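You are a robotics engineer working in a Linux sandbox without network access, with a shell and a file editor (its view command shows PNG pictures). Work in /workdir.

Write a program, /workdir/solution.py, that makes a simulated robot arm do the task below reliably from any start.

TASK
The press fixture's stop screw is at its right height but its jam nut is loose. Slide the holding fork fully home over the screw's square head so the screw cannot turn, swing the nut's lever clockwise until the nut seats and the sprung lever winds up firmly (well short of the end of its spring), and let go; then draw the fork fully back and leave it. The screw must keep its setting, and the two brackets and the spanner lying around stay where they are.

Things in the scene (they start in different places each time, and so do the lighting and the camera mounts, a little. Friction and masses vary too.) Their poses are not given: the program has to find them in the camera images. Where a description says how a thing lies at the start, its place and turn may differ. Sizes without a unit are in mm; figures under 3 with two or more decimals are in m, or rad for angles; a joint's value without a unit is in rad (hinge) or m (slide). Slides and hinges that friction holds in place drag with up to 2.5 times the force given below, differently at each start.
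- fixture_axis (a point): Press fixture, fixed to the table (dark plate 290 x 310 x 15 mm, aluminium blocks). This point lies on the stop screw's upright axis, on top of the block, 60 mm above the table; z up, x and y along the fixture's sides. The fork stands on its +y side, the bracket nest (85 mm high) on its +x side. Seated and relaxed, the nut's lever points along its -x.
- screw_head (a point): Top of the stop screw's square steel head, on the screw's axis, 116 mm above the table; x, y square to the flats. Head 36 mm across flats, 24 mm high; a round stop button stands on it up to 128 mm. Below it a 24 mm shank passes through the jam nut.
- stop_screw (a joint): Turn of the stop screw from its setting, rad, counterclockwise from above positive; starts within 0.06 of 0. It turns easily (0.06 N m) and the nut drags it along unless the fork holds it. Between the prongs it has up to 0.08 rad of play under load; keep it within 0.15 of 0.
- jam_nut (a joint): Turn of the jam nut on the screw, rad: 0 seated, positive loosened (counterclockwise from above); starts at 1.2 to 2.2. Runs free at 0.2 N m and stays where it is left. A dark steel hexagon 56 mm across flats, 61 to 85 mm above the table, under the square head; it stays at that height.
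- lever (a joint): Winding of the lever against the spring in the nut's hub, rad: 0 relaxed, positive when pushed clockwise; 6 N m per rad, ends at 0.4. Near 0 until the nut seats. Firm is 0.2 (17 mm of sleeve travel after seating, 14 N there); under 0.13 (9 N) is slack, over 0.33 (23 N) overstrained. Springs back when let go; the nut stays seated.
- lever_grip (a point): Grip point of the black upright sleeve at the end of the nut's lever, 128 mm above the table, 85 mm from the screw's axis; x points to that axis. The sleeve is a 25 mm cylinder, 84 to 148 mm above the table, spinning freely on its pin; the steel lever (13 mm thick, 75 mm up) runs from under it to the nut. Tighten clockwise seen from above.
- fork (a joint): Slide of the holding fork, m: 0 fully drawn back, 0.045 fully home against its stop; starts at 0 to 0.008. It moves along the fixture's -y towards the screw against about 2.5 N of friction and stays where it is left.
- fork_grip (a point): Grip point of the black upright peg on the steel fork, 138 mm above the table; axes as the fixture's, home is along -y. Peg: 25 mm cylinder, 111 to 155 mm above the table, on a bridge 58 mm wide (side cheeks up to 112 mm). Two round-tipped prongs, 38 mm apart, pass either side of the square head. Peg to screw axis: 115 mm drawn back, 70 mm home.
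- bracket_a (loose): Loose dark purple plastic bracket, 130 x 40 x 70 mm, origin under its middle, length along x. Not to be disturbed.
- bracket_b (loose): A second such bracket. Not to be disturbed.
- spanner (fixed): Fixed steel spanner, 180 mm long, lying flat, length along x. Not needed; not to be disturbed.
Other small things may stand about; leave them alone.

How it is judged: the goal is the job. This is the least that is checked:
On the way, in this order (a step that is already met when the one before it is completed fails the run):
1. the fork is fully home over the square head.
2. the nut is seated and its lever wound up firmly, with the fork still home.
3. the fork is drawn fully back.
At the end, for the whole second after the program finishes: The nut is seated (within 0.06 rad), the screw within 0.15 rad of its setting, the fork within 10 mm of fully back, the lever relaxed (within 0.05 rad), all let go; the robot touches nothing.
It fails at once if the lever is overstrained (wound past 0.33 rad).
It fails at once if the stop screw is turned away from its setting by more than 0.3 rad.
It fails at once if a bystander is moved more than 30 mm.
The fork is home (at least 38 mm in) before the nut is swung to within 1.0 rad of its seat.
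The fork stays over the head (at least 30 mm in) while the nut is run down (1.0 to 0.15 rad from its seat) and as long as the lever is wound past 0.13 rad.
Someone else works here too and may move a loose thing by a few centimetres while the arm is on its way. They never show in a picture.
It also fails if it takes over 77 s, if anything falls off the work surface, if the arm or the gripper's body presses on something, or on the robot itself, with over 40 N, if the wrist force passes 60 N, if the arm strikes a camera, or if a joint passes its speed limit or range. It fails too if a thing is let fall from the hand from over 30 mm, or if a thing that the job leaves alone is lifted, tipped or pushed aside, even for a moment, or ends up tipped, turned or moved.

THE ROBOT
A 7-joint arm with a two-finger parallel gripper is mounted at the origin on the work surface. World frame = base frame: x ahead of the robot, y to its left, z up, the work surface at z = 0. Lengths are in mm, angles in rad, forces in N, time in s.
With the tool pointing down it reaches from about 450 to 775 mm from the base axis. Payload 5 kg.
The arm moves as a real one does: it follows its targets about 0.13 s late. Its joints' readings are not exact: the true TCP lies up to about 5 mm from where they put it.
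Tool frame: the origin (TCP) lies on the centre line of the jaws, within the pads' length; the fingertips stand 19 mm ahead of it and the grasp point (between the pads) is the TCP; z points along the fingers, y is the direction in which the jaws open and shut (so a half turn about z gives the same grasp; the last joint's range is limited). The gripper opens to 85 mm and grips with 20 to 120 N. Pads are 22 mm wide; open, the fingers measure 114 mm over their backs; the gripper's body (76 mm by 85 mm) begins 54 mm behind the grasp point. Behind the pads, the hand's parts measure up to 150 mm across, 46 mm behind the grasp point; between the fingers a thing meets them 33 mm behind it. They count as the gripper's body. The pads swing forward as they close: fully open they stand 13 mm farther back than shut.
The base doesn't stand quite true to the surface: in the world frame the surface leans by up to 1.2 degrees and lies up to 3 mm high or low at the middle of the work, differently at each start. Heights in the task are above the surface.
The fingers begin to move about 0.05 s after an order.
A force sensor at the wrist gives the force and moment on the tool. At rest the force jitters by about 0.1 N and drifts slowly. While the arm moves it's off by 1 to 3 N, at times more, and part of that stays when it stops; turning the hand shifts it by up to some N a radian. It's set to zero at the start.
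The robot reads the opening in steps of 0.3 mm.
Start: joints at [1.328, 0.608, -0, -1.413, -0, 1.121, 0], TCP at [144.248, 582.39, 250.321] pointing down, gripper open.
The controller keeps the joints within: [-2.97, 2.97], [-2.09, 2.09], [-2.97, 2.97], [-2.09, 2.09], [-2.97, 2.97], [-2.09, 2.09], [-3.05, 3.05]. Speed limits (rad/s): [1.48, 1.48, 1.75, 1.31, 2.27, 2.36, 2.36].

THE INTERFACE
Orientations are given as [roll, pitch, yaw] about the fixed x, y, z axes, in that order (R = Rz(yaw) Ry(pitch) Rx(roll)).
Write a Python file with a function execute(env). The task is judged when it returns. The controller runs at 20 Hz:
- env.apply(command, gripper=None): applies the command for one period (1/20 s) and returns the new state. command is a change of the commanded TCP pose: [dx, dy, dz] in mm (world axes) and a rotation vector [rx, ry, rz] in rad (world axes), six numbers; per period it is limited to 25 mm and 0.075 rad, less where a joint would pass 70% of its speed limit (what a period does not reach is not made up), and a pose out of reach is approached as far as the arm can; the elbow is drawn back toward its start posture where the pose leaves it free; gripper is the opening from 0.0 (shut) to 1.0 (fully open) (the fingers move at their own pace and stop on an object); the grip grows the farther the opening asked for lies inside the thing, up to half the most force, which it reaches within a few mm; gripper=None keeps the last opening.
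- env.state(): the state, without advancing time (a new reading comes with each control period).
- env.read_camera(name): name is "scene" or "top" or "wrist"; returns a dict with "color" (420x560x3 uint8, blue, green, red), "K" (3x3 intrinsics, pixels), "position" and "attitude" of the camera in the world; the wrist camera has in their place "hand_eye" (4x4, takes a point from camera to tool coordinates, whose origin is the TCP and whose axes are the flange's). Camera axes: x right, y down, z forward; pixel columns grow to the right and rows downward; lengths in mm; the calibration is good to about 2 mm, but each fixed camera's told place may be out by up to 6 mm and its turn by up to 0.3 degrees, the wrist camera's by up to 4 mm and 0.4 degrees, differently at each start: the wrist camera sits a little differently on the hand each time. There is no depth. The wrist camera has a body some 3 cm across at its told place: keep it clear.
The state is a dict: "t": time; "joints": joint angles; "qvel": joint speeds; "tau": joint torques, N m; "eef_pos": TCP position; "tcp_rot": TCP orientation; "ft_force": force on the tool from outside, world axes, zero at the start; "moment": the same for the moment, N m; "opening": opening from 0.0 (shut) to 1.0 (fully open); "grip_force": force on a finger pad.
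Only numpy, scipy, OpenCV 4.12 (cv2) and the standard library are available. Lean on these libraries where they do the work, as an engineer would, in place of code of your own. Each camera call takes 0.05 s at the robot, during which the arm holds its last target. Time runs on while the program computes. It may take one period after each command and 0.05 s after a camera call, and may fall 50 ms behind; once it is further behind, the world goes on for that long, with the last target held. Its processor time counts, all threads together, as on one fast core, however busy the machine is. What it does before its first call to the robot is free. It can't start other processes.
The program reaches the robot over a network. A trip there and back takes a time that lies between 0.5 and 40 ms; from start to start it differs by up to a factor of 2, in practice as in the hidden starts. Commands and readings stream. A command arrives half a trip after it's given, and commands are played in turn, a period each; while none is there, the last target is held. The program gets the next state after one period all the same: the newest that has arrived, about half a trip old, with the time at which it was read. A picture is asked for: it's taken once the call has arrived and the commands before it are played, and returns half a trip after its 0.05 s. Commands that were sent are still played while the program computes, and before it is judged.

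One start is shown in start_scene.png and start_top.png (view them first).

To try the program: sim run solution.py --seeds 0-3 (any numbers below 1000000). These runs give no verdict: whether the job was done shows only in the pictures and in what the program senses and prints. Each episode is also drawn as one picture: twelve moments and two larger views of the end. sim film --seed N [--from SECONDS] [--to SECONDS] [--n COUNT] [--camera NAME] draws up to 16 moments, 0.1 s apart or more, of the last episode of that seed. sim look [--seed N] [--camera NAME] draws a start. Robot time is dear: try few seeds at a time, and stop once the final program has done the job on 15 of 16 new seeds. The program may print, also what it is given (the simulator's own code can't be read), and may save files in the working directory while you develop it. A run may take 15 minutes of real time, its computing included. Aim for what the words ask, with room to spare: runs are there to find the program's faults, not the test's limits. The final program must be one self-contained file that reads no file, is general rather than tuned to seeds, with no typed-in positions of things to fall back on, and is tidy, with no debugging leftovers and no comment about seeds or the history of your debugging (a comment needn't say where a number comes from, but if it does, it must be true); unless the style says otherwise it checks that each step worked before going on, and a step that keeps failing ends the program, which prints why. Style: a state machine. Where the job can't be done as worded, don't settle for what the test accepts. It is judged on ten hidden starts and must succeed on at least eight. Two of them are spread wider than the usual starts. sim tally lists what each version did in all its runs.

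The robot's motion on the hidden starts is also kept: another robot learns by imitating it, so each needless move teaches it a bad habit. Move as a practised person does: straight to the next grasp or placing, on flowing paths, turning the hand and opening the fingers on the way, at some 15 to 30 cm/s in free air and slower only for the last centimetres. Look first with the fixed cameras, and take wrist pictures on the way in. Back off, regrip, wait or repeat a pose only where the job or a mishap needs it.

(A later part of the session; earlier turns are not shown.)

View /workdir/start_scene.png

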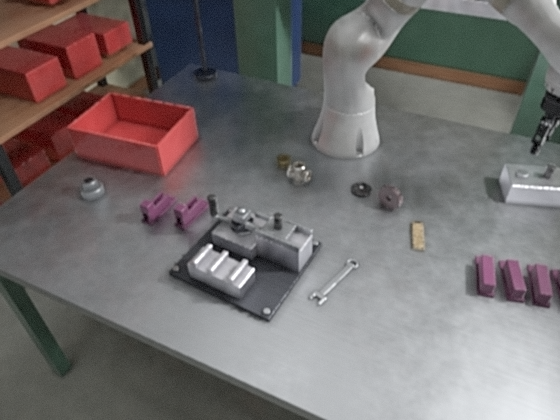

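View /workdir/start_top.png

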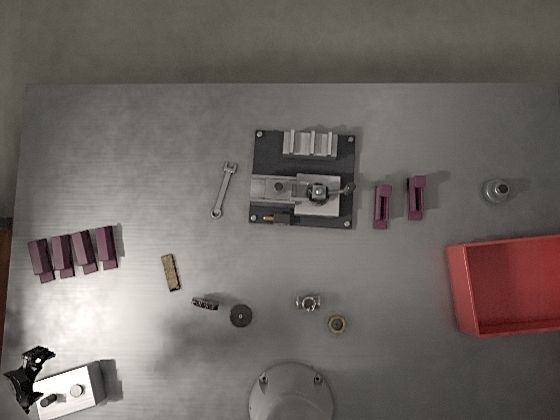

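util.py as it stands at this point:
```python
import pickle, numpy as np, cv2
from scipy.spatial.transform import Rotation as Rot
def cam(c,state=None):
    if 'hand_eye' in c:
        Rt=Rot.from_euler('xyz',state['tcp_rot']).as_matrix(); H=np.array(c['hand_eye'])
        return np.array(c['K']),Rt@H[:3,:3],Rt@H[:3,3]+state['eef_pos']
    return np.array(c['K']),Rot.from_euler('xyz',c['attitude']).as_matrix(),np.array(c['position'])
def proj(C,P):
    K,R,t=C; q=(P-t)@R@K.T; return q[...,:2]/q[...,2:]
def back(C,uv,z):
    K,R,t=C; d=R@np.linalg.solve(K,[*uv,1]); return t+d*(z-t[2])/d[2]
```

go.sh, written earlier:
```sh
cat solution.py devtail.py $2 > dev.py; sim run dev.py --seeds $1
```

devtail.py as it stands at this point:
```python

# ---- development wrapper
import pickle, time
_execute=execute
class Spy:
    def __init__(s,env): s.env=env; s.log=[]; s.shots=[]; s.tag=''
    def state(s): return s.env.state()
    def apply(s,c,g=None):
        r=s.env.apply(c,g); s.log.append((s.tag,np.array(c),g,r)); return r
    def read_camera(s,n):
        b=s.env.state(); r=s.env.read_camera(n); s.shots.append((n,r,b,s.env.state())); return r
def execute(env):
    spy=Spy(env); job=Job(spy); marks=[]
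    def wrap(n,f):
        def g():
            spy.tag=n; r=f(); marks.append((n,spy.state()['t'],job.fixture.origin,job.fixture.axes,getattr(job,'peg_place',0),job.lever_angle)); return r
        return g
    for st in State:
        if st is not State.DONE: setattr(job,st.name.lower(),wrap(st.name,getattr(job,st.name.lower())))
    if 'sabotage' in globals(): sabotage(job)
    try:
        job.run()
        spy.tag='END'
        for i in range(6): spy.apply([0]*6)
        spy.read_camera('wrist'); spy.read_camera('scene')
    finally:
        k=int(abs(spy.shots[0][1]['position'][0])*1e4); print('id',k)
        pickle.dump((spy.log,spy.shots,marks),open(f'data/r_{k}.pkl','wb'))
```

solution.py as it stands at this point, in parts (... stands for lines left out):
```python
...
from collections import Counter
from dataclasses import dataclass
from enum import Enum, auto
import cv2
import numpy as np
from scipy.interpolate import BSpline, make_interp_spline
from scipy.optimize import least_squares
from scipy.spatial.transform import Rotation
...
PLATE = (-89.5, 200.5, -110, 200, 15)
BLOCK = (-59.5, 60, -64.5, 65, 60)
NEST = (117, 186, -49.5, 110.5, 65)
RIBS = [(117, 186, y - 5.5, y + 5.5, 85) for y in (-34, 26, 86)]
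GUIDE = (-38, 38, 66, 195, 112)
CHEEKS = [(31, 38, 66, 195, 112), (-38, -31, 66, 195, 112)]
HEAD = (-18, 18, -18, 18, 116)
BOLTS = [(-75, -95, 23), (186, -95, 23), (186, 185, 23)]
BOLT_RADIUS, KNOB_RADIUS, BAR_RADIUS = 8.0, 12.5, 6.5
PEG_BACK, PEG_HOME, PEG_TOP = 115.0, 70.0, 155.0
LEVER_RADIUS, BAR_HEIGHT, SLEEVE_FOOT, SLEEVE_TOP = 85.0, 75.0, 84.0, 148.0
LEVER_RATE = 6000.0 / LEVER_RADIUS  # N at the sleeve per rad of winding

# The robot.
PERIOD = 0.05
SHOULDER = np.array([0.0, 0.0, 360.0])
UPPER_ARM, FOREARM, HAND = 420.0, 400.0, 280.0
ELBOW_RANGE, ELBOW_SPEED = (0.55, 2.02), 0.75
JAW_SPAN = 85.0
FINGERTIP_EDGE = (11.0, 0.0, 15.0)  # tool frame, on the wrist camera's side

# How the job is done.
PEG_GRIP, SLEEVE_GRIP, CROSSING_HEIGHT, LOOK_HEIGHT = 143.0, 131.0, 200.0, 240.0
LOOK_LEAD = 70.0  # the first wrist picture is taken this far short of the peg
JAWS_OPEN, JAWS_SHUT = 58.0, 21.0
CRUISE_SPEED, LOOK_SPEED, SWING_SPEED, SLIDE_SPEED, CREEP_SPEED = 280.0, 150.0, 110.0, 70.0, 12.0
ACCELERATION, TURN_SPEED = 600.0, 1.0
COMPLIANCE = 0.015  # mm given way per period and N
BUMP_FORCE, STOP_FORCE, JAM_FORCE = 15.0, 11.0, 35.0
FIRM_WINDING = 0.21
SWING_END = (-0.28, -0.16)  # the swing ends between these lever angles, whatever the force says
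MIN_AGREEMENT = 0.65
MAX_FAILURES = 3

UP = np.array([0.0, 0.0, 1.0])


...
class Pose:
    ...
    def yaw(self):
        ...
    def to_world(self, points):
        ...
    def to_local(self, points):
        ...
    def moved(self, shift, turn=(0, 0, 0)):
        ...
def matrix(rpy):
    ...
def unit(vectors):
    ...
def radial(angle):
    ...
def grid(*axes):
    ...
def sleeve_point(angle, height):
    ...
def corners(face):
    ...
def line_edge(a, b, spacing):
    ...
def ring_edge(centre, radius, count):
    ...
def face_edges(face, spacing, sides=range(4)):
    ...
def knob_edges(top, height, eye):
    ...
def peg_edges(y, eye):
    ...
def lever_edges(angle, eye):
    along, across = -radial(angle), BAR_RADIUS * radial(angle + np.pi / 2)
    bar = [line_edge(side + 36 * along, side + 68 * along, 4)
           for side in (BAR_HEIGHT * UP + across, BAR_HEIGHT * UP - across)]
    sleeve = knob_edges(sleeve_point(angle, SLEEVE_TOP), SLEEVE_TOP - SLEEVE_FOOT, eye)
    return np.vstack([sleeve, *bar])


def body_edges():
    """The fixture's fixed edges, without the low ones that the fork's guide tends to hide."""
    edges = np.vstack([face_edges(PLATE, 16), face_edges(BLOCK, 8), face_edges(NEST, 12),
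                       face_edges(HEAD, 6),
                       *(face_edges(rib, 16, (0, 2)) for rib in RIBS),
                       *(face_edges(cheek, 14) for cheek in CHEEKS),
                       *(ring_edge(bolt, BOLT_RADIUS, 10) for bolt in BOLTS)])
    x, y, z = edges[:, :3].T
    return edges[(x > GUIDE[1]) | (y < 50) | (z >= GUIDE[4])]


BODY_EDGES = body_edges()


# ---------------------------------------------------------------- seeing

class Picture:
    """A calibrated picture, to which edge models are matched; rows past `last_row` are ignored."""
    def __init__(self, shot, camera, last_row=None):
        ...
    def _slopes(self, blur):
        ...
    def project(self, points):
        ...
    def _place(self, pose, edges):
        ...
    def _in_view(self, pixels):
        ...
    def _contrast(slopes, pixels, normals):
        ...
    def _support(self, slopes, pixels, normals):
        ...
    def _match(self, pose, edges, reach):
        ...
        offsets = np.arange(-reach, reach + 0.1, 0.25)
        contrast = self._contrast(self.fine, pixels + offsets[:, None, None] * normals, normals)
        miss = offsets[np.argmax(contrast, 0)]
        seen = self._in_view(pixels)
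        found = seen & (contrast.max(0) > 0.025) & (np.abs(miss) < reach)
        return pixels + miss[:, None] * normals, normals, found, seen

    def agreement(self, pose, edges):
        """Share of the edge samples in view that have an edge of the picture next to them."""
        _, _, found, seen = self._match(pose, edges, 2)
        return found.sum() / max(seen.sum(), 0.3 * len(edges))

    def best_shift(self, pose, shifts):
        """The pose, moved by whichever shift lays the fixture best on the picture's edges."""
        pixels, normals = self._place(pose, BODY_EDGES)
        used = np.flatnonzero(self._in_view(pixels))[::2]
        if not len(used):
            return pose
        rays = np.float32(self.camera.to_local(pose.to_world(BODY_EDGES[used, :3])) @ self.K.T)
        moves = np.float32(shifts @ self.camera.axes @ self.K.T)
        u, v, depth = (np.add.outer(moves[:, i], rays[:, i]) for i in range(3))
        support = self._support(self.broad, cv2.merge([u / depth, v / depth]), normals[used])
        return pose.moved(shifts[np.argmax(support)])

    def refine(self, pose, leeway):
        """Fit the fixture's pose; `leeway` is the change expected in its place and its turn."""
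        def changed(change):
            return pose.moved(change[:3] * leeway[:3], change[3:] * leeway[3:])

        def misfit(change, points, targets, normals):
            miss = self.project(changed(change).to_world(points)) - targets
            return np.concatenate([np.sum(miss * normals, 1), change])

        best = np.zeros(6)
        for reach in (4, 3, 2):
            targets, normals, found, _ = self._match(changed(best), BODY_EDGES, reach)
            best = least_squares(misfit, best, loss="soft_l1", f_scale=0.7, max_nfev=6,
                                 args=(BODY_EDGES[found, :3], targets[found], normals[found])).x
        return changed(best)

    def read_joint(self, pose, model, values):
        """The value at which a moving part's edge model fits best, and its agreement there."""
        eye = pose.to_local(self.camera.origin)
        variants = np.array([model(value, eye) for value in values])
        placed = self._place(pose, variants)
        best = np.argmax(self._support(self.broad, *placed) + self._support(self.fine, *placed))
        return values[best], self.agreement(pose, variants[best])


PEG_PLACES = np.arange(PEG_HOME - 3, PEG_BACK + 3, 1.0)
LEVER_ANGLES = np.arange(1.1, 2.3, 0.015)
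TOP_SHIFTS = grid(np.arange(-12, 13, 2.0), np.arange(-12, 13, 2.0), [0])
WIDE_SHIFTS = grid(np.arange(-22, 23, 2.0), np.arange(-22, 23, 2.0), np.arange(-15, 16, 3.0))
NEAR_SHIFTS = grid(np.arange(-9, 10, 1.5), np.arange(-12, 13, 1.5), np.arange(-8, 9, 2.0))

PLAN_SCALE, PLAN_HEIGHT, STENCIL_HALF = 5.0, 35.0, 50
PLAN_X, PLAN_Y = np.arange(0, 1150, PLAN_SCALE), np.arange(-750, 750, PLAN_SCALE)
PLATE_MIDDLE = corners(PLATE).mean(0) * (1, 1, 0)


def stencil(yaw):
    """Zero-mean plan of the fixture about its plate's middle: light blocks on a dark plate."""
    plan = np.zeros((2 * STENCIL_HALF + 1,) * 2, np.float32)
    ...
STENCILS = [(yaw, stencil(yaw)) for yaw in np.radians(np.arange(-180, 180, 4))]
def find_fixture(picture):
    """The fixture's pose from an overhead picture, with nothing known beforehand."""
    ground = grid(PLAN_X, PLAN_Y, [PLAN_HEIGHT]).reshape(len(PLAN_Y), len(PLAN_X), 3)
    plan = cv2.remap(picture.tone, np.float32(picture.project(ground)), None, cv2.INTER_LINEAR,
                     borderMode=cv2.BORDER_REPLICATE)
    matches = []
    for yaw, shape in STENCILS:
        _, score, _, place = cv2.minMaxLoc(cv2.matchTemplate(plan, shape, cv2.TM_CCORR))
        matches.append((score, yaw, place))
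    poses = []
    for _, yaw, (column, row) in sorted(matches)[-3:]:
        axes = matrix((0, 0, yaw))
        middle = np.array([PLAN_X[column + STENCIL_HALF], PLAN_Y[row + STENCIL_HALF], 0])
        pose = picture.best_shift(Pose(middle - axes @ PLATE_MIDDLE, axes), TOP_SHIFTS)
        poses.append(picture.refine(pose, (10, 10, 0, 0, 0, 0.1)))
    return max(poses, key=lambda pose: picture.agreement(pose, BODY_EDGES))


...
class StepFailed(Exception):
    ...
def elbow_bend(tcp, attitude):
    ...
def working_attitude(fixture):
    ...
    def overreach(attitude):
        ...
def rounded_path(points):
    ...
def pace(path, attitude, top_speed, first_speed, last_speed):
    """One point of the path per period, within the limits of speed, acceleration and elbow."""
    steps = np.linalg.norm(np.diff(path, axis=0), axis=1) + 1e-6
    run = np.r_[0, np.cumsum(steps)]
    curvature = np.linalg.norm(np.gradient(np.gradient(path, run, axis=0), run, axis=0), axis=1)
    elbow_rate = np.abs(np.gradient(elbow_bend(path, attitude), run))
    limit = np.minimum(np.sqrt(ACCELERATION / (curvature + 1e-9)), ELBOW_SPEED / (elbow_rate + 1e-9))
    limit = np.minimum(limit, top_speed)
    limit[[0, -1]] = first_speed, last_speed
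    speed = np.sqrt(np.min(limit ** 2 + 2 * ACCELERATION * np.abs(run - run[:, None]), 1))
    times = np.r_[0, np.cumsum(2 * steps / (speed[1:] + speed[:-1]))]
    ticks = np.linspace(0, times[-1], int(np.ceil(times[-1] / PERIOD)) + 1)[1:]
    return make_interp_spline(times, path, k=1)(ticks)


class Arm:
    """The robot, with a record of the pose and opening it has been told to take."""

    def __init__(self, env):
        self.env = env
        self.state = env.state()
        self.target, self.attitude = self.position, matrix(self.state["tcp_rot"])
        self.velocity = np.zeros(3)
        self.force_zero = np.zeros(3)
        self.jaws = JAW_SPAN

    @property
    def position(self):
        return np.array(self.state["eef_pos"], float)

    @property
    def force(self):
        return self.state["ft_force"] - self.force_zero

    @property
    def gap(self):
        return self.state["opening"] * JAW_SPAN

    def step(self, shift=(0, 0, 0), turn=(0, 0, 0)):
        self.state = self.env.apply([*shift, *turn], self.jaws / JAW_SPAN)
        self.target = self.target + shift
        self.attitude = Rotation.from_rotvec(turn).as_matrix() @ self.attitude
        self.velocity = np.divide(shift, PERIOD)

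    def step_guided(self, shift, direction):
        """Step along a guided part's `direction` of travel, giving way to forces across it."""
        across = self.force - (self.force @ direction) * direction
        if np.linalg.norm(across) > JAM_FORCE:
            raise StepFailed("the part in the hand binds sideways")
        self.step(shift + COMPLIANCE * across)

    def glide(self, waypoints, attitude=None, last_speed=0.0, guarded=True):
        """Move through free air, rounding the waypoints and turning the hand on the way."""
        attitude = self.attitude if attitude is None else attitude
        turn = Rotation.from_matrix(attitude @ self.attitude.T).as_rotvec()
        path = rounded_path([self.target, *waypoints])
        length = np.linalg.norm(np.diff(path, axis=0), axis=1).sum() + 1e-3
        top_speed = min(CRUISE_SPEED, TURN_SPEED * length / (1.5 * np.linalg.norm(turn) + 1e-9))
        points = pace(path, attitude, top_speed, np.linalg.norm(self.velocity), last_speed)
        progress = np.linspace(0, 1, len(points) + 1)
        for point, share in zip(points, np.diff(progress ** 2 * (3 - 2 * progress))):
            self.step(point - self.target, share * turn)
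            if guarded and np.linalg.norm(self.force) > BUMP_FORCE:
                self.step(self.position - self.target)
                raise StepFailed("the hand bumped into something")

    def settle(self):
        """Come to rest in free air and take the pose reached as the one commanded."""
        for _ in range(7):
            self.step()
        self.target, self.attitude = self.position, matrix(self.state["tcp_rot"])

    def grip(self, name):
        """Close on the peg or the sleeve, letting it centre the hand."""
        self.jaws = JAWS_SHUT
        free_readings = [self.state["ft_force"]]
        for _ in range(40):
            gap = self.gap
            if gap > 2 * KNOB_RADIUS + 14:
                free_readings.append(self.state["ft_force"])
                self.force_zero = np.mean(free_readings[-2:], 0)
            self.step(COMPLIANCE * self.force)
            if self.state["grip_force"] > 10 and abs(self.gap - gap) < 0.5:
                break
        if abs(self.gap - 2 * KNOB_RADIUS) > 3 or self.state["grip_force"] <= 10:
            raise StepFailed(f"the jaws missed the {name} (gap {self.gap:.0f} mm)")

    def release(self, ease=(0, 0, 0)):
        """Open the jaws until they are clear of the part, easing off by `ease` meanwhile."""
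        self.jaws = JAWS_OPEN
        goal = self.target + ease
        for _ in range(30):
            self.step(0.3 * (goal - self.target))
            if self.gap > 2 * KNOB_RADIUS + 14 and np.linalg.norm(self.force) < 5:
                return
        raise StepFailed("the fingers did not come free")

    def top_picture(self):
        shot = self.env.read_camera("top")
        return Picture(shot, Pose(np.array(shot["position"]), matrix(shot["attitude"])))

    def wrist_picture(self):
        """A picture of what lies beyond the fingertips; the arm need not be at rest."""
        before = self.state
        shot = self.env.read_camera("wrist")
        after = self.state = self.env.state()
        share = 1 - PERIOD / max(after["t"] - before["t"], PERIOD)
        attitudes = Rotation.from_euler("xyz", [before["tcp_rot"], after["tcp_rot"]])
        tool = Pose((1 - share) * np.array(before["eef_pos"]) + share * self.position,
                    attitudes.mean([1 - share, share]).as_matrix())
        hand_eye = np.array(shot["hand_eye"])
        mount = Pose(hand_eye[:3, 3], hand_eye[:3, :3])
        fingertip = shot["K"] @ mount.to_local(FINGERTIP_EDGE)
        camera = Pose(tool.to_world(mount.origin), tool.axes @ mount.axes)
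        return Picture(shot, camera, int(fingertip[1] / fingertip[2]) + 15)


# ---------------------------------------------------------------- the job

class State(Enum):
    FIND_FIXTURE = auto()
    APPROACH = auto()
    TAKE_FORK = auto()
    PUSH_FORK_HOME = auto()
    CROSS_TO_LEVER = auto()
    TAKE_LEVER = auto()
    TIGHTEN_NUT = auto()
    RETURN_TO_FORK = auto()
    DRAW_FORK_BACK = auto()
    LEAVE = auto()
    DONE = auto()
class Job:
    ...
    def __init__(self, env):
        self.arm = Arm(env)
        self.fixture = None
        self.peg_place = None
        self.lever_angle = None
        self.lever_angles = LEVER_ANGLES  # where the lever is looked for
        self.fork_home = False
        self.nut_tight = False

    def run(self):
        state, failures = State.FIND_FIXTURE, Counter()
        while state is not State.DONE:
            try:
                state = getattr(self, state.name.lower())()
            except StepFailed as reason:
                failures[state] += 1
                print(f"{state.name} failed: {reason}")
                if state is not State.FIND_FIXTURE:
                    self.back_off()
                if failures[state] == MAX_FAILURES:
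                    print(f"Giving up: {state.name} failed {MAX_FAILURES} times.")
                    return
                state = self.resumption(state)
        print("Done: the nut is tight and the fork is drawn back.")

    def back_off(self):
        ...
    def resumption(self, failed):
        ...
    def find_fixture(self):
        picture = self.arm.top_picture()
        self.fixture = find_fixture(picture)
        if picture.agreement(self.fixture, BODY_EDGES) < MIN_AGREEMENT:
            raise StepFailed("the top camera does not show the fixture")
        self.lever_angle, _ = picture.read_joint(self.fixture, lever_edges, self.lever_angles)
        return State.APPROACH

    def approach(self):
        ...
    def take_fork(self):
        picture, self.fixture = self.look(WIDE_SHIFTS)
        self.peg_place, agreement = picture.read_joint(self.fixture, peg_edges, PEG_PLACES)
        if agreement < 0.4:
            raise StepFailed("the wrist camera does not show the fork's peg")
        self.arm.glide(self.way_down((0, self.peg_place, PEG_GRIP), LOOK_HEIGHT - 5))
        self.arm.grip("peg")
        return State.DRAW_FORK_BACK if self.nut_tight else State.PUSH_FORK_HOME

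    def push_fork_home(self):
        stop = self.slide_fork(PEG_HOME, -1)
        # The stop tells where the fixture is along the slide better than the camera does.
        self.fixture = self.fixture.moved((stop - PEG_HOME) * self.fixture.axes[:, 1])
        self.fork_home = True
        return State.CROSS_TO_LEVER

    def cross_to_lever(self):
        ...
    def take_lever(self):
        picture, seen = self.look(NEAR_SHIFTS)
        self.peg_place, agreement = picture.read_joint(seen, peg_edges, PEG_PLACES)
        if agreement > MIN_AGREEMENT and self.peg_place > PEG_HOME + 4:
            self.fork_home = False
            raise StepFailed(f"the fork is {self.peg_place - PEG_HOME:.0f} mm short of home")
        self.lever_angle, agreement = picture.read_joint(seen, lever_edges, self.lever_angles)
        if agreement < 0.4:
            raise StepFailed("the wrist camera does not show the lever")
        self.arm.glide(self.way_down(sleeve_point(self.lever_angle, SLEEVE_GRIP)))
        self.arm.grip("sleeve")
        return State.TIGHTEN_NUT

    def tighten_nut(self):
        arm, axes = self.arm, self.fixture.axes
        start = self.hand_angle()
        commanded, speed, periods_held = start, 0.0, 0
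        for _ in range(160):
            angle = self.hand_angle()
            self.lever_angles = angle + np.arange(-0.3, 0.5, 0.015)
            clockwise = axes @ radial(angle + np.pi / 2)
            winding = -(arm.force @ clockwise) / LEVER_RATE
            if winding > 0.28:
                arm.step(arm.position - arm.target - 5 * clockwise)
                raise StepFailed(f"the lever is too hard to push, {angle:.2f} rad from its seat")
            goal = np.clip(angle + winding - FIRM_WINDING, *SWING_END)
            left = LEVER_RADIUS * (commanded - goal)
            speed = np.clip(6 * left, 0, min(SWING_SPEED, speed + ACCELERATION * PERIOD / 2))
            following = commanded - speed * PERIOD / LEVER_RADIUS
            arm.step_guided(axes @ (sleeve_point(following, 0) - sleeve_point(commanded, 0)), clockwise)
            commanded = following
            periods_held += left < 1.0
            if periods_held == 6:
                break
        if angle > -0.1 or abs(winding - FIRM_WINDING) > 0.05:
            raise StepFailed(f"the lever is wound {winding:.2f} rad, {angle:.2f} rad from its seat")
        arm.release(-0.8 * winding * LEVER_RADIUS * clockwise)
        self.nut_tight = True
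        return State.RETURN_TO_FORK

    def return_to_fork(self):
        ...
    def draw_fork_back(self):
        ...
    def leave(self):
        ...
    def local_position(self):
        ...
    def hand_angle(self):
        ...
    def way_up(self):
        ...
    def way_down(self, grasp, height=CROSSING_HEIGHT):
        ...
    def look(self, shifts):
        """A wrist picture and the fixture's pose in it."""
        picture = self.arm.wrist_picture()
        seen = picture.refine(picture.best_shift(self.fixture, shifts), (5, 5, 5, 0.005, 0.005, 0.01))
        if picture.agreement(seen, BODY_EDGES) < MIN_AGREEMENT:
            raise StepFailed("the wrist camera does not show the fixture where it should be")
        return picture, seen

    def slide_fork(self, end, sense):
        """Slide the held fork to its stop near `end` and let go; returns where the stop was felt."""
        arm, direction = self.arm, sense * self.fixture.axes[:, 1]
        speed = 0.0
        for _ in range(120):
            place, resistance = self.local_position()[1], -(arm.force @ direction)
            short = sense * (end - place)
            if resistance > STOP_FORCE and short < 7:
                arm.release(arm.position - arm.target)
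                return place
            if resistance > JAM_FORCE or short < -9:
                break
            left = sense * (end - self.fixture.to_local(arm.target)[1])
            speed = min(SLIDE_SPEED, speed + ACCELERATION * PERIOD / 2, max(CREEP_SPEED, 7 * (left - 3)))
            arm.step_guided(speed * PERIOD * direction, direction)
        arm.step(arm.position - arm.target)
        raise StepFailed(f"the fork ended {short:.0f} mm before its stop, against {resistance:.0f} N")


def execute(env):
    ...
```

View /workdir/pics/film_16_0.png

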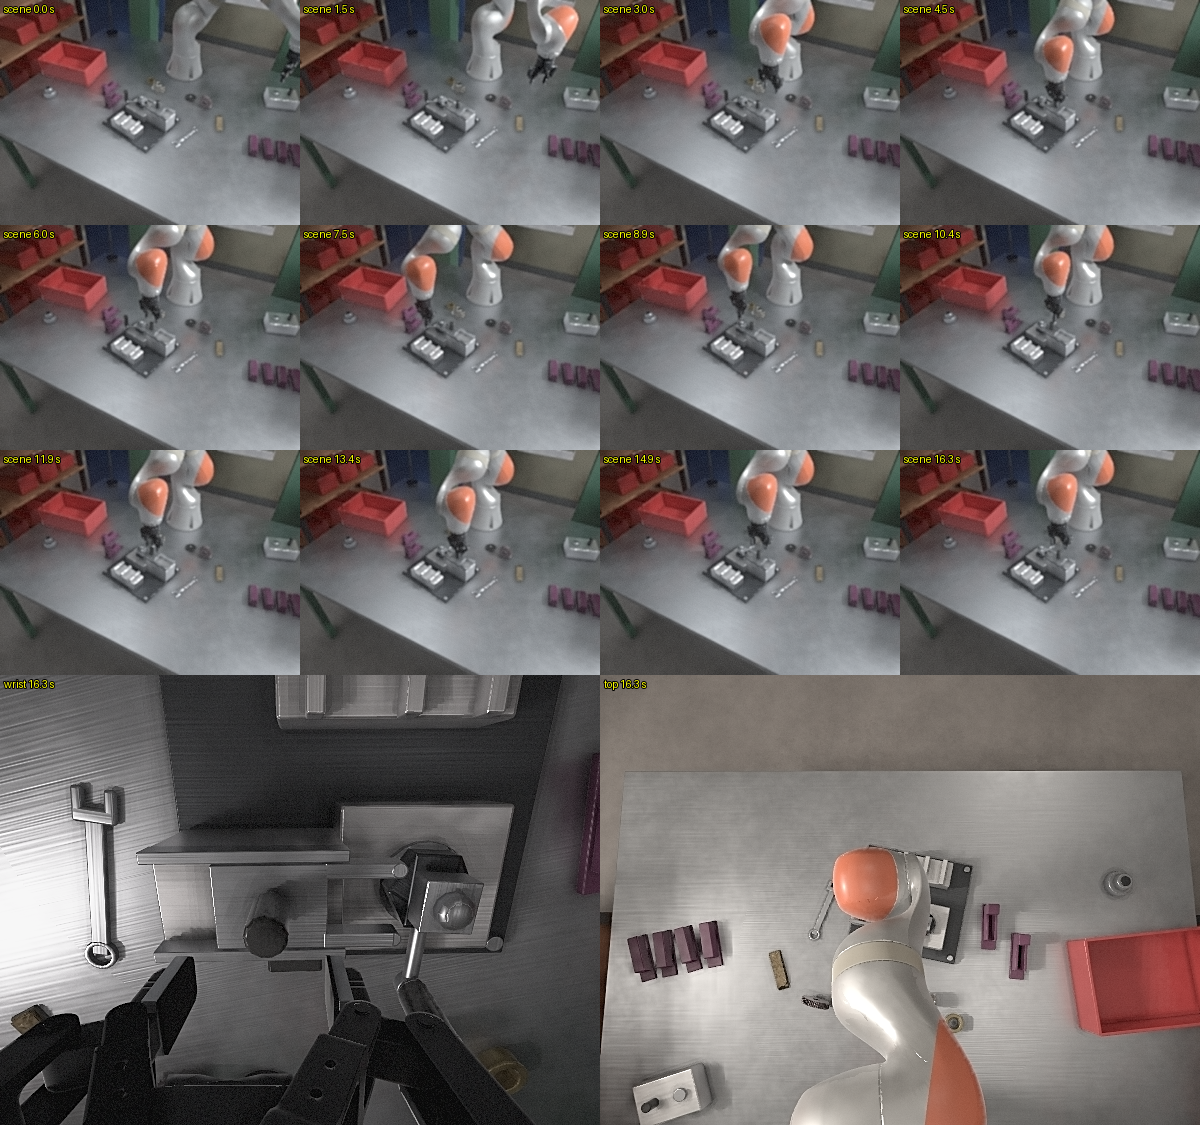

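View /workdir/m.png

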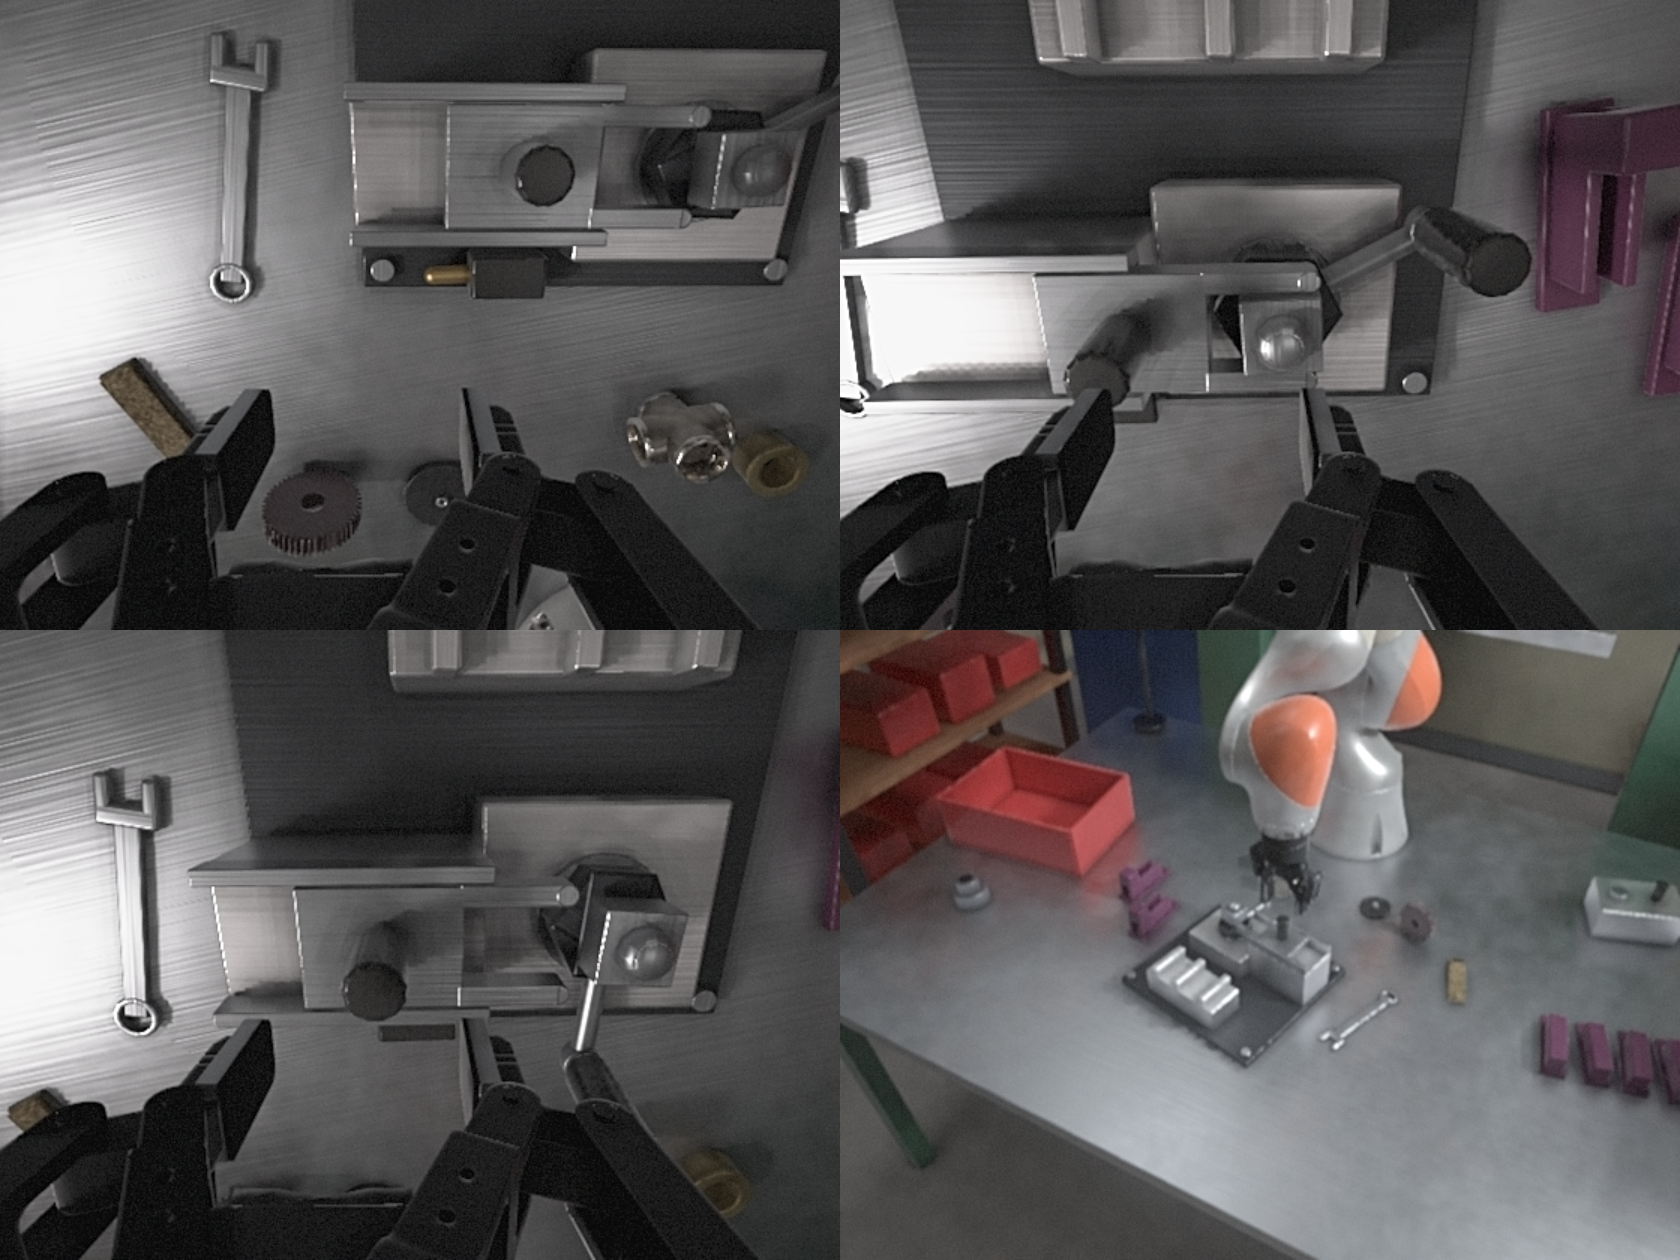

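```bash
cd /workdir; cat > ed.py <<'E'
def edit(*pairs):
    s=open('solution.py').read()
    for a,b in pairs:
        assert s.count(a)==1,(s.count(a),a)
        s=s.replace(a,b)
    open('solution.py','w').write(s)
E
python3 - <<'E'
from ed import edit
edit(
("SWING_END = (-0.28, -0.16)  # the swing ends between these lever angles, whatever the force says",
 "# Whatever the force says, the swing ends between these angles: the winding plus the screw's play.\nSWING_END = (-0.35, -0.23)"),
("200.0, 240.0","200.0, 250.0"),("LOOK_LEAD = 70.0","LOOK_LEAD = 45.0"),
("BOLTS = [(-75, -95, 23), (186, -95, 23), (186, 185, 23)]","BOLTS = [(x, y, 23) for x in (-75, 186) for y in (-95, 185)]"),
('''def body_edges():
    """The fixture's fixed edges, without the low ones that the fork's guide tends to hide."""
    edges = np.vstack([face_edges(PLATE, 16), face_edges(BLOCK, 8), face_edges(NEST, 12),
                       face_edges(HEAD, 6),
                       *(face_edges(rib, 16, (0, 2)) for rib in RIBS),
                       *(face_edges(cheek, 14) for cheek in CHEEKS),
                       *(ring_edge(bolt, BOLT_RADIUS, 10) for bolt in BOLTS)])
    x, y, z = edges[:, :3].T
    return edges[(x > GUIDE[1]) | (y < 50) | (z >= GUIDE[4])]


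BODY_EDGES = body_edges()
''','''BODY_EDGES = np.vstack([face_edges(PLATE, 16), face_edges(BLOCK, 8), face_edges(NEST, 12),
                        face_edges(HEAD, 6),
                        *(face_edges(rib, 16, (0, 2)) for rib in RIBS),
                        *(face_edges(cheek, 14) for cheek in CHEEKS),
                        *(ring_edge(bolt, BOLT_RADIUS, 10) for bolt in BOLTS)])


def body_edges(eye):
    """The fixture's fixed edges that its blocks do not hide from the point `eye`."""
    points = BODY_EDGES[:, :3]
    hidden = np.zeros(len(points), bool)
    for x0, x1, y0, y1, top in (BLOCK, NEST, GUIDE, HEAD):
        box = np.array([(x0 + 1, y0 + 1, 0), (x1 - 1, y1 - 1, top - 1)])
        crossings = (box[:, None] - points) / (eye - points)
        hidden |= np.maximum(crossings.min(0).max(1), 0) < crossings.max(0).min(1)
    return BODY_EDGES[~hidden]
'''),
('''    def best_shift(self, pose, shifts):
        """The pose, moved by whichever shift lays the fixture best on the picture's edges."""
        pixels, normals = self._place(pose, BODY_EDGES)
        used = np.flatnonzero(self._in_view(pixels))[::2]
        if not len(used):
            return pose
        rays = np.float32(self.camera.to_local(pose.to_world(BODY_EDGES[used, :3])) @ self.K.T)
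''','''    def _best_shifts(self, pose, edges, shifts):
        """The pose, moved by the two distinct shifts that lay the edges best on the picture's."""
        pixels, normals = self._place(pose, edges)
        used = self._in_view(pixels)
        if not used.any():
            return [pose]
        rays = np.float32(self.camera.to_local(pose.to_world(edges[used, :3])) @ self.K.T)
'''),
('''        return pose.moved(shifts[np.argmax(support)])

    def refine(self, pose, leeway):
        """Fit the fixture's pose; `leeway` is the change expected in its place and its turn."""
''','''        best = shifts[np.argmax(support)]
        rival = shifts[np.argmax(support * (np.linalg.norm(shifts - best, axis=1) > 5))]
        return [pose.moved(best), pose.moved(rival)]

    def _refine(self, pose, edges, leeway):
'''),
("self._match(changed(best), BODY_EDGES, reach)","self._match(changed(best), edges, reach)"),
("args=(BODY_EDGES[found","args=(edges[found"),
('''    def read_joint(''','''    def fit_fixture(self, guess, shifts, leeway):
        """The fixture's pose near `guess`, and its agreement there.

        `shifts` are tried first; `leeway` is the change then still expected in place and turn.
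        """
        edges = body_edges(guess.to_local(self.camera.origin))
        fits = [self._refine(pose, edges, leeway) for pose in self._best_shifts(guess, edges, shifts)]
        pose = max(fits, key=lambda fit: self._support(self.fine, *self._place(fit, edges)))
        return pose, self._agreement(pose, edges)

    def read_joint('''),
("def agreement(","def _agreement("),("self.agreement(pose, variants","self._agreement(pose, variants"),
('''"""The fixture's pose from an overhead picture, with nothing known beforehand."""''','''"""The fixture's pose and its agreement in an overhead picture, with no guess to go by."""'''),
('''    poses = []
    for _, yaw, (column, row) in sorted(matches)[-3:]:''','''    fits = []
    for _, yaw, (column, row) in sorted(matches)[-3:]:'''),
('''        pose = picture.best_shift(Pose(middle - axes @ PLATE_MIDDLE, axes), TOP_SHIFTS)
        poses.append(picture.refine(pose, (10, 10, 0, 0, 0, 0.1)))
    return max(poses, key=lambda pose: picture.agreement(pose, BODY_EDGES))''','''        guess = Pose(middle - axes @ PLATE_MIDDLE, axes)
        fits.append(picture.fit_fixture(guess, TOP_SHIFTS, TOP_LEEWAY))
    return max(fits, key=lambda fit: fit[1])'''),
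("\nPLAN_SCALE, PLAN_HEIGHT,","TOP_LEEWAY, WRIST_LEEWAY = (10, 10, 0, 0, 0, 0.1), (5, 5, 5, 0.005, 0.005, 0.01)\n\nPLAN_SCALE, PLAN_HEIGHT,"),
("PEG_PLACES = np.arange(PEG_HOME - 3, PEG_BACK + 3, 1.0)\n","PEG_SHIFTS = np.arange(-8, 8.1, 0.5)\n"),
('''        self.fixture = find_fixture(picture)
        if picture.agreement(self.fixture, BODY_EDGES) < MIN''','''        self.fixture, agreement = find_fixture(picture)
        if agreement < MIN'''),
('''        seen = picture.refine(picture.best_shift(self.fixture, shifts), (5, 5, 5, 0.005, 0.005, 0.01))
        if picture.agreement(seen, BODY_EDGES) < MIN''','''        seen, agreement = picture.fit_fixture(self.fixture, shifts, WRIST_LEEWAY)
        if agreement < MIN'''),
("        self.peg_place = None\n","        self.peg_place = PEG_BACK - STOP_MARGIN  # about where the peg is along the slide\n"),
("JAWS_OPEN, JAWS_SHUT = 58.0, 21.0","STOP_MARGIN = 4.0  # the jaws close this far from the fork's back stop, so as not to press it there\nJAWS_OPEN, JAWS_CLEAR, JAWS_SHUT = 58.0, 39.0, 21.0"),
('''        self.peg_place, agreement = picture.read_joint(self.fixture, peg_edges, PEG_PLACES)
''','''        place, agreement = picture.read_joint(self.fixture, peg_edges, self.peg_place + PEG_SHIFTS)
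'''),
('''        self.arm.glide(self.way_down((0, self.peg_place, PEG_GRIP), LOOK_HEIGHT - 5))''','''        place = min(place, PEG_BACK - STOP_MARGIN)
        self.arm.glide(self.way_down((0, place, PEG_GRIP), LOOK_HEIGHT - 5))'''),
('''        self.peg_place, agreement = picture.read_joint(seen, peg_edges, PEG_PLACES)
        if agreement > MIN_AGREEMENT and self.peg_place > PEG_HOME + 4:
            self.fork_home = False
            raise StepFailed(f"the fork is {self.peg_place - PEG_HOME:.0f} mm short of home")''','''        place, agreement = picture.read_joint(seen, peg_edges, PEG_HOME + 5 + PEG_SHIFTS)
        if agreement > MIN_AGREEMENT and place > PEG_HOME + 4:
            self.peg_place, self.fork_home = place, False
            raise StepFailed(f"the fork is {place - PEG_HOME:.0f} mm short of home")'''),
('''        self.jaws = JAWS_SHUT
        free_readings = [self.state["ft_force"]]
        for _ in range(40):
            gap = self.gap
            if gap > 2 * KNOB_RADIUS + 14:
                free_readings.append(self.state["ft_force"])
                self.force_zero = np.mean(free_readings[-2:], 0)
            self.step(COMPLIANCE * self.force)
            if self.state["grip_force"] > 10 and abs(self.gap - gap) < 0.5:
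''','''        free_readings = []
        for _ in range(30):
            gap = self.gap
            if gap > JAWS_CLEAR:
                free_readings.append(self.state["ft_force"])
                self.force_zero = np.mean(free_readings[-2:], 0)
            self.jaws = max(JAWS_SHUT, self.jaws - max(1.5, 0.3 * (self.jaws - JAWS_SHUT)))
            self.step(COMPLIANCE * self.force)
            if self.state["grip_force"] > 10 and abs(self.gap - gap) < 0.7:
'''),
("if self.gap > 2 * KNOB_RADIUS + 14 and","if self.gap > JAWS_CLEAR and"),
('''        start = self.hand_angle()
        commanded, speed, periods_held = start, 0.0, 0''','''        commanded, speed, periods_held = self.hand_angle(), 0.0, 0'''),
("if angle > -0.1 or","if angle > SWING_END[1] + 0.05 or"),
('''        speed = 0.0
        for _ in range(120):
            place, resistance = self.local_position()[1], -(arm.force @ direction)
            short = sense * (end - place)
            if resistance > STOP_FORCE and short < 7:
                arm.release(arm.position - arm.target)
                return place
''','''        speed, drag = 0.0, []
        for _ in range(120):
            self.peg_place, resistance = self.local_position()[1], -(arm.force @ direction)
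            short = sense * (end - self.peg_place)
            drag.append(resistance)
            if resistance > np.median(drag) + STOP_FORCE and short < 7:
                arm.release(arm.position - arm.target)
                return
'''),
("near `end` and let go; returns where the stop was felt.","near `end`, feel it arrive, and let go."),
("15.0, 11.0, 35.0","15.0, 6.0, 30.0"),
("stop = self.slide_fork(PEG_HOME, -1)","self.slide_fork(PEG_HOME, -1)"),
('''(stop - PEG_HOME) * self.fixture.axes[:, 1])
        self.fork_home = True''','''(self.peg_place - PEG_HOME) * self.fixture.axes[:, 1])
        self.peg_place, self.fork_home = PEG_HOME, True'''),
)
E
cat > ev.py <<'E'
# offline audit of logged runs
from solution import *
from util import cam
import pickle,sys
np.set_printoptions(suppress=True,precision=1,linewidth=220,floatmode='fixed')
def head(a,eye):
    E=face_edges(HEAD,3); R=matrix((0,0,a)); return np.hstack([E[:,:3]@R.T,E[:,3:]@R.T])
def bar(a,eye): return lever_edges(a,eye)[44:]
ims=[]
for k in sys.argv[1:]:
    log,shots,marks=pickle.load(open(f'data/r_{k}.pkl','rb')); M={m[0]:m for m in marks}
    F=Pose(*marks[-1][2:4]); c=lambda n:M[n][2]+M[n][3][:,2]*130
    ag=[];off=[]
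    for n,sh,b,a in shots:
        if n!='wrist': continue
        K,R,T=cam(sh,b); pic=Picture(sh,Pose(T,R),275); p,g=pic.fit_fixture(F,NEAR_SHIFTS,WRIST_LEEWAY); ag.append(g); off.append(F.to_local(p.to_world((0,0,130)))-(0,0,130))
        if len(ag)==1: pg=pic.read_joint(p,peg_edges,111+PEG_SHIFTS)
        if len(ag)==2: lv=pic.read_joint(p,lever_edges,LEVER_ANGLES); ph=pic.read_joint(p,peg_edges,75+PEG_SHIFTS)
        last=sh
    pic=Picture(last,Pose(T,R)); ims.append(last['color'][60:360,100:])
    tl=[s for t,_,_,s in log if t=='TIGHTEN_NUT']; z=np.mean([s['ft_force'] for t,_,_,s in log[-2:]],0)
    P=np.array([F.to_local(s['eef_pos']) for s in tl]); i=np.argmax(P[:,1]); ang=np.arctan2(-P[i,1],-P[i,0]); f=max(-(s['ft_force']-z)@F.axes@radial(ang+np.pi/2) for s in tl[i-6:i+1])
    back=max(F.to_local(s['eef_pos'])[1] for t,_,_,s in log if t=='DRAW_FORK_BACK' and s['grip_force']>10)
    drift=np.linalg.norm(shots[0][2]['eef_pos']+sum(l[1][:3] for l in log)-log[-1][3]['eef_pos'])
    pk={}
    for t,_,_,s in log: pk[t]=max(pk.get(t,0),round(np.linalg.norm(s['ft_force'])))
    print(k,F.origin,f"yaw {np.degrees(F.yaw):.0f} lean {np.degrees(log[-1][3]['tcp_rot'][1]):.0f} T {marks[-1][1]:.1f} top->wrist",c('TAKE_FORK')-c('FIND_FIXTURE'),'offs',*off,'agr',np.round(np.array(ag)*100),f"drift {drift:.1f} q4 {min(l[3]['joints'][3] for l in log):.2f}")
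    print(f"    peg {pg[0]:.1f}/{pg[1]:.2f} home {ph[0]:.1f}/{ph[1]:.2f} lever top {M['FIND_FIXTURE'][5]:.2f} wrist {lv[0]:.2f}/{lv[1]:.2f} | swing {ang:.3f} F {f:.1f} stroke {back-70:.1f} | END peg {pic.read_joint(p,peg_edges,111+PEG_SHIFTS)[0]} screw {pic.read_joint(p,head,np.arange(-.3,.3,.01))[0]:.2f} bar {pic.read_joint(p,bar,np.arange(-.3,.3,.01))[0]:.2f} peaks",list(pk.values()))
while len(ims)%4: ims.append(ims[0]*0)
cv2.imwrite('m.png',np.vstack([np.hstack(ims[i:i+4]) for i in range(0,len(ims),4)]))
E
sh go.sh 1,11,12,13 | tee out.txt; python3 ev.py $(awk '$1=="id"{print $2}' out.txt)
```

```text
seed 1: stopped at 0.05 s: the program stopped with an error, or used up its computing time (0.05 s)
  peaks (forces smoothed over 0.04 s; joint_speed as a share of its limit): {'wrist_N': 0.01, 'joint_speed': 0.0}
  printed:
    Traceback (most recent call last):
      File "/workdir/dev.py", line 684, in execute
        job.run()
        ~~~~~~~^^
      File "/workdir/dev.py", line 496, in run
        state = getattr(self, state.name.lower())()
      File "/workdir/dev.py", line 678, in g
        spy.tag=n; r=f(); marks.append((n,spy.state()['t'],job.fixture.origin,job.fixture.axes,getattr(job,'peg_place',0),job.lever_angle)); return r
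                     ~^^
      File "/workdir/dev.py", line 526, in find_fixture
        self.fixture, agreement = find_fixture(picture)
                                  ~~~~~~~~~~~~^^^^^^^^^
      File "/workdir/dev.py", line 310, in find_fixture
        fits.append(picture.fit_fixture(guess, TOP_SHIFTS, TOP_LEEWAY))
                    ~~~~~~~~~~~~~~~~~~~^^^^^^^^^^^^^^^^^^^^^^^^^^^^^^^
      File "/workdir/dev.py", line 257, in fit_fixture
        pose = max(fits, key=lambda fit: self._support(self.fine, *self._place(fit, edges)))
      File "/workdir/dev.py", line 257, in <lambda>
        pose = max(fits, key=lambda fit: self._support(self.fine, *self._place(fit, edges)))
                                         ~~~~~~~~~~~~~^^^^^^^^^^^^^^^^^^^^^^^^^^^^^^^^^^^^^
      File "/workdir/dev.py", line 203, in _support
        contrast = self._contrast(slopes, pixels, normals)
      File "/workdir/dev.py", line 199, in _contrast
        slope = cv2.remap(slopes, np.float32(pixels), None, cv2.INTER_LINEAR) * np.float32(normals)
                ~~~~~~~~~^^^^^^^^^^^^^^^^^^^^^^^^^^^^^^^^^^^^^^^^^^^^^^^^^^^^
    cv2.error: OpenCV(4.12.0) /io/opencv/modules/imgproc/src/imgwarp.cpp:1821: error: (-215:Assertion failed) ((map1.type() == CV_32FC2 || map1.type() == CV_16SC2) && map2.empty()) || (map1.type() == CV_32FC1 && map2.type() == CV_32FC1) in function 'remap'
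    
    id 4179563
seed 11: stopped at 0.05 s: the program stopped with an error, or used up its computing time (0.05 s)
  peaks (forces smoothed over 0.04 s; joint_speed as a share of its limit): {'wrist_N': 0.01, 'joint_speed': 0.0}
  printed:
    Traceback (most recent call last):
      File "/workdir/dev.py", line 684, in execute
        job.run()
        ~~~~~~~^^
      File "/workdir/dev.py", line 496, in run
        state = getattr(self, state.name.lower())()
      File "/workdir/dev.py", line 678, in g
        spy.tag=n; r=f(); marks.append((n,spy.state()['t'],job.fixture.origin,job.fixture.axes,getattr(job,'peg_place',0),job.lever_angle)); return r
                     ~^^
      File "/workdir/dev.py", line 526, in find_fixture
        self.fixture, agreement = find_fixture(picture)
                                  ~~~~~~~~~~~~^^^^^^^^^
      File "/workdir/dev.py", line 310, in find_fixture
        fits.append(picture.fit_fixture(guess, TOP_SHIFTS, TOP_LEEWAY))
                    ~~~~~~~~~~~~~~~~~~~^^^^^^^^^^^^^^^^^^^^^^^^^^^^^^^
      File "/workdir/dev.py", line 257, in fit_fixture
        pose = max(fits, key=lambda fit: self._support(self.fine, *self._place(fit, edges)))
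      File "/workdir/dev.py", line 257, in <lambda>
        pose = max(fits, key=lambda fit: self._support(self.fine, *self._place(fit, edges)))
                                         ~~~~~~~~~~~~~^^^^^^^^^^^^^^^^^^^^^^^^^^^^^^^^^^^^^
      File "/workdir/dev.py", line 203, in _support
        contrast = self._contrast(slopes, pixels, normals)
      File "/workdir/dev.py", line 199, in _contrast
        slope = cv2.remap(slopes, np.float32(pixels), None, cv2.INTER_LINEAR) * np.float32(normals)
                ~~~~~~~~~^^^^^^^^^^^^^^^^^^^^^^^^^^^^^^^^^^^^^^^^^^^^^^^^^^^^
    cv2.error: OpenCV(4.12.0) /io/opencv/modules/imgproc/src/imgwarp.cpp:1821: error: (-215:Assertion failed) ((map1.type() == CV_32FC2 || map1.type() == CV_16SC2) && map2.empty()) || (map1.type() == CV_32FC1 && map2.type() == CV_32FC1) in function 'remap'
    
    id 3942424
seed 12: stopped at 0.05 s: the program stopped with an error, or used up its computing time (0.05 s)
  peaks (forces smoothed over 0.04 s; joint_speed as a share of its limit): {'wrist_N': 0.01, 'joint_speed': 0.0}
  printed:
    Traceback (most recent call last):
      File "/workdir/dev.py", line 684, in execute
        job.run()
        ~~~~~~~^^
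      File "/workdir/dev.py", line 496, in run
        state = getattr(self, state.name.lower())()
      File "/workdir/dev.py", line 678, in g
        spy.tag=n; r=f(); marks.append((n,spy.state()['t'],job.fixture.origin,job.fixture.axes,getattr(job,'peg_place',0),job.lever_angle)); return r
                     ~^^
      File "/workdir/dev.py", line 526, in find_fixture
        self.fixture, agreement = find_fixture(picture)
                                  ~~~~~~~~~~~~^^^^^^^^^
      File "/workdir/dev.py", line 310, in find_fixture
        fits.append(picture.fit_fixture(guess, TOP_SHIFTS, TOP_LEEWAY))
                    ~~~~~~~~~~~~~~~~~~~^^^^^^^^^^^^^^^^^^^^^^^^^^^^^^^
      File "/workdir/dev.py", line 257, in fit_fixture
        pose = max(fits, key=lambda fit: self._support(self.fine, *self._place(fit, edges)))
      File "/workdir/dev.py", line 257, in <lambda>
        pose = max(fits, key=lambda fit: self._support(self.fine, *self._place(fit, edges)))
                                         ~~~~~~~~~~~~~^^^^^^^^^^^^^^^^^^^^^^^^^^^^^^^^^^^^^
      File "/workdir/dev.py", line 203, in _support
        contrast = self._contrast(slopes, pixels, normals)
      File "/workdir/dev.py", line 199, in _contrast
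        slope = cv2.remap(slopes, np.float32(pixels), None, cv2.INTER_LINEAR) * np.float32(normals)
                ~~~~~~~~~^^^^^^^^^^^^^^^^^^^^^^^^^^^^^^^^^^^^^^^^^^^^^^^^^^^^
    cv2.error: OpenCV(4.12.0) /io/opencv/modules/imgproc/src/imgwarp.cpp:1821: error: (-215:Assertion failed) ((map1.type() == CV_32FC2 || map1.type() == CV_16SC2) && map2.empty()) || (map1.type() == CV_32FC1 && map2.type() == CV_32FC1) in function 'remap'
    
    id 4002772
seed 13: stopped at 0.05 s: the program stopped with an error, or used up its computing time (0.05 s)
  peaks (forces smoothed over 0.04 s; joint_speed as a share of its limit): {'wrist_N': 0.02, 'joint_speed': 0.0}
  printed:
    Traceback (most recent call last):
      File "/workdir/dev.py", line 684, in execute
        job.run()
        ~~~~~~~^^
      File "/workdir/dev.py", line 496, in run
        state = getattr(self, state.name.lower())()
      File "/workdir/dev.py", line 678, in g
        spy.tag=n; r=f(); marks.append((n,spy.state()['t'],job.fixture.origin,job.fixture.axes,getattr(job,'peg_place',0),job.lever_angle)); return r
                     ~^^
      File "/workdir/dev.py", line 526, in find_fixture
        self.fixture, agreement = find_fixture(picture)
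                                  ~~~~~~~~~~~~^^^^^^^^^
      File "/workdir/dev.py", line 310, in find_fixture
        fits.append(picture.fit_fixture(guess, TOP_SHIFTS, TOP_LEEWAY))
                    ~~~~~~~~~~~~~~~~~~~^^^^^^^^^^^^^^^^^^^^^^^^^^^^^^^
      File "/workdir/dev.py", line 257, in fit_fixture
        pose = max(fits, key=lambda fit: self._support(self.fine, *self._place(fit, edges)))
      File "/workdir/dev.py", line 257, in <lambda>
        pose = max(fits, key=lambda fit: self._support(self.fine, *self._place(fit, edges)))
                                         ~~~~~~~~~~~~~^^^^^^^^^^^^^^^^^^^^^^^^^^^^^^^^^^^^^
      File "/workdir/dev.py", line 203, in _support
        contrast = self._contrast(slopes, pixels, normals)
      File "/workdir/dev.py", line 199, in _contrast
        slope = cv2.remap(slopes, np.float32(pixels), None, cv2.INTER_LINEAR) * np.float32(normals)
                ~~~~~~~~~^^^^^^^^^^^^^^^^^^^^^^^^^^^^^^^^^^^^^^^^^^^^^^^^^^^^
    cv2.error: OpenCV(4.12.0) /io/opencv/modules/imgproc/src/imgwarp.cpp:1821: error: (-215:Assertion failed) ((map1.type() == CV_32FC2 || map1.type() == CV_16SC2) && map2.empty()) || (map1.type() == CV_32FC1 && map2.type() == CV_32FC1) in function 'remap'
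    
    id 4460989
4 run
Traceback (most recent call last):
  File "/workdir/ev.py", line 12, in <module>
    F=Pose(*marks[-1][2:4]); c=lambda n:M[n][2]+M[n][3][:,2]*130
            ~~~~~^^^^
IndexError: list index out of range
```

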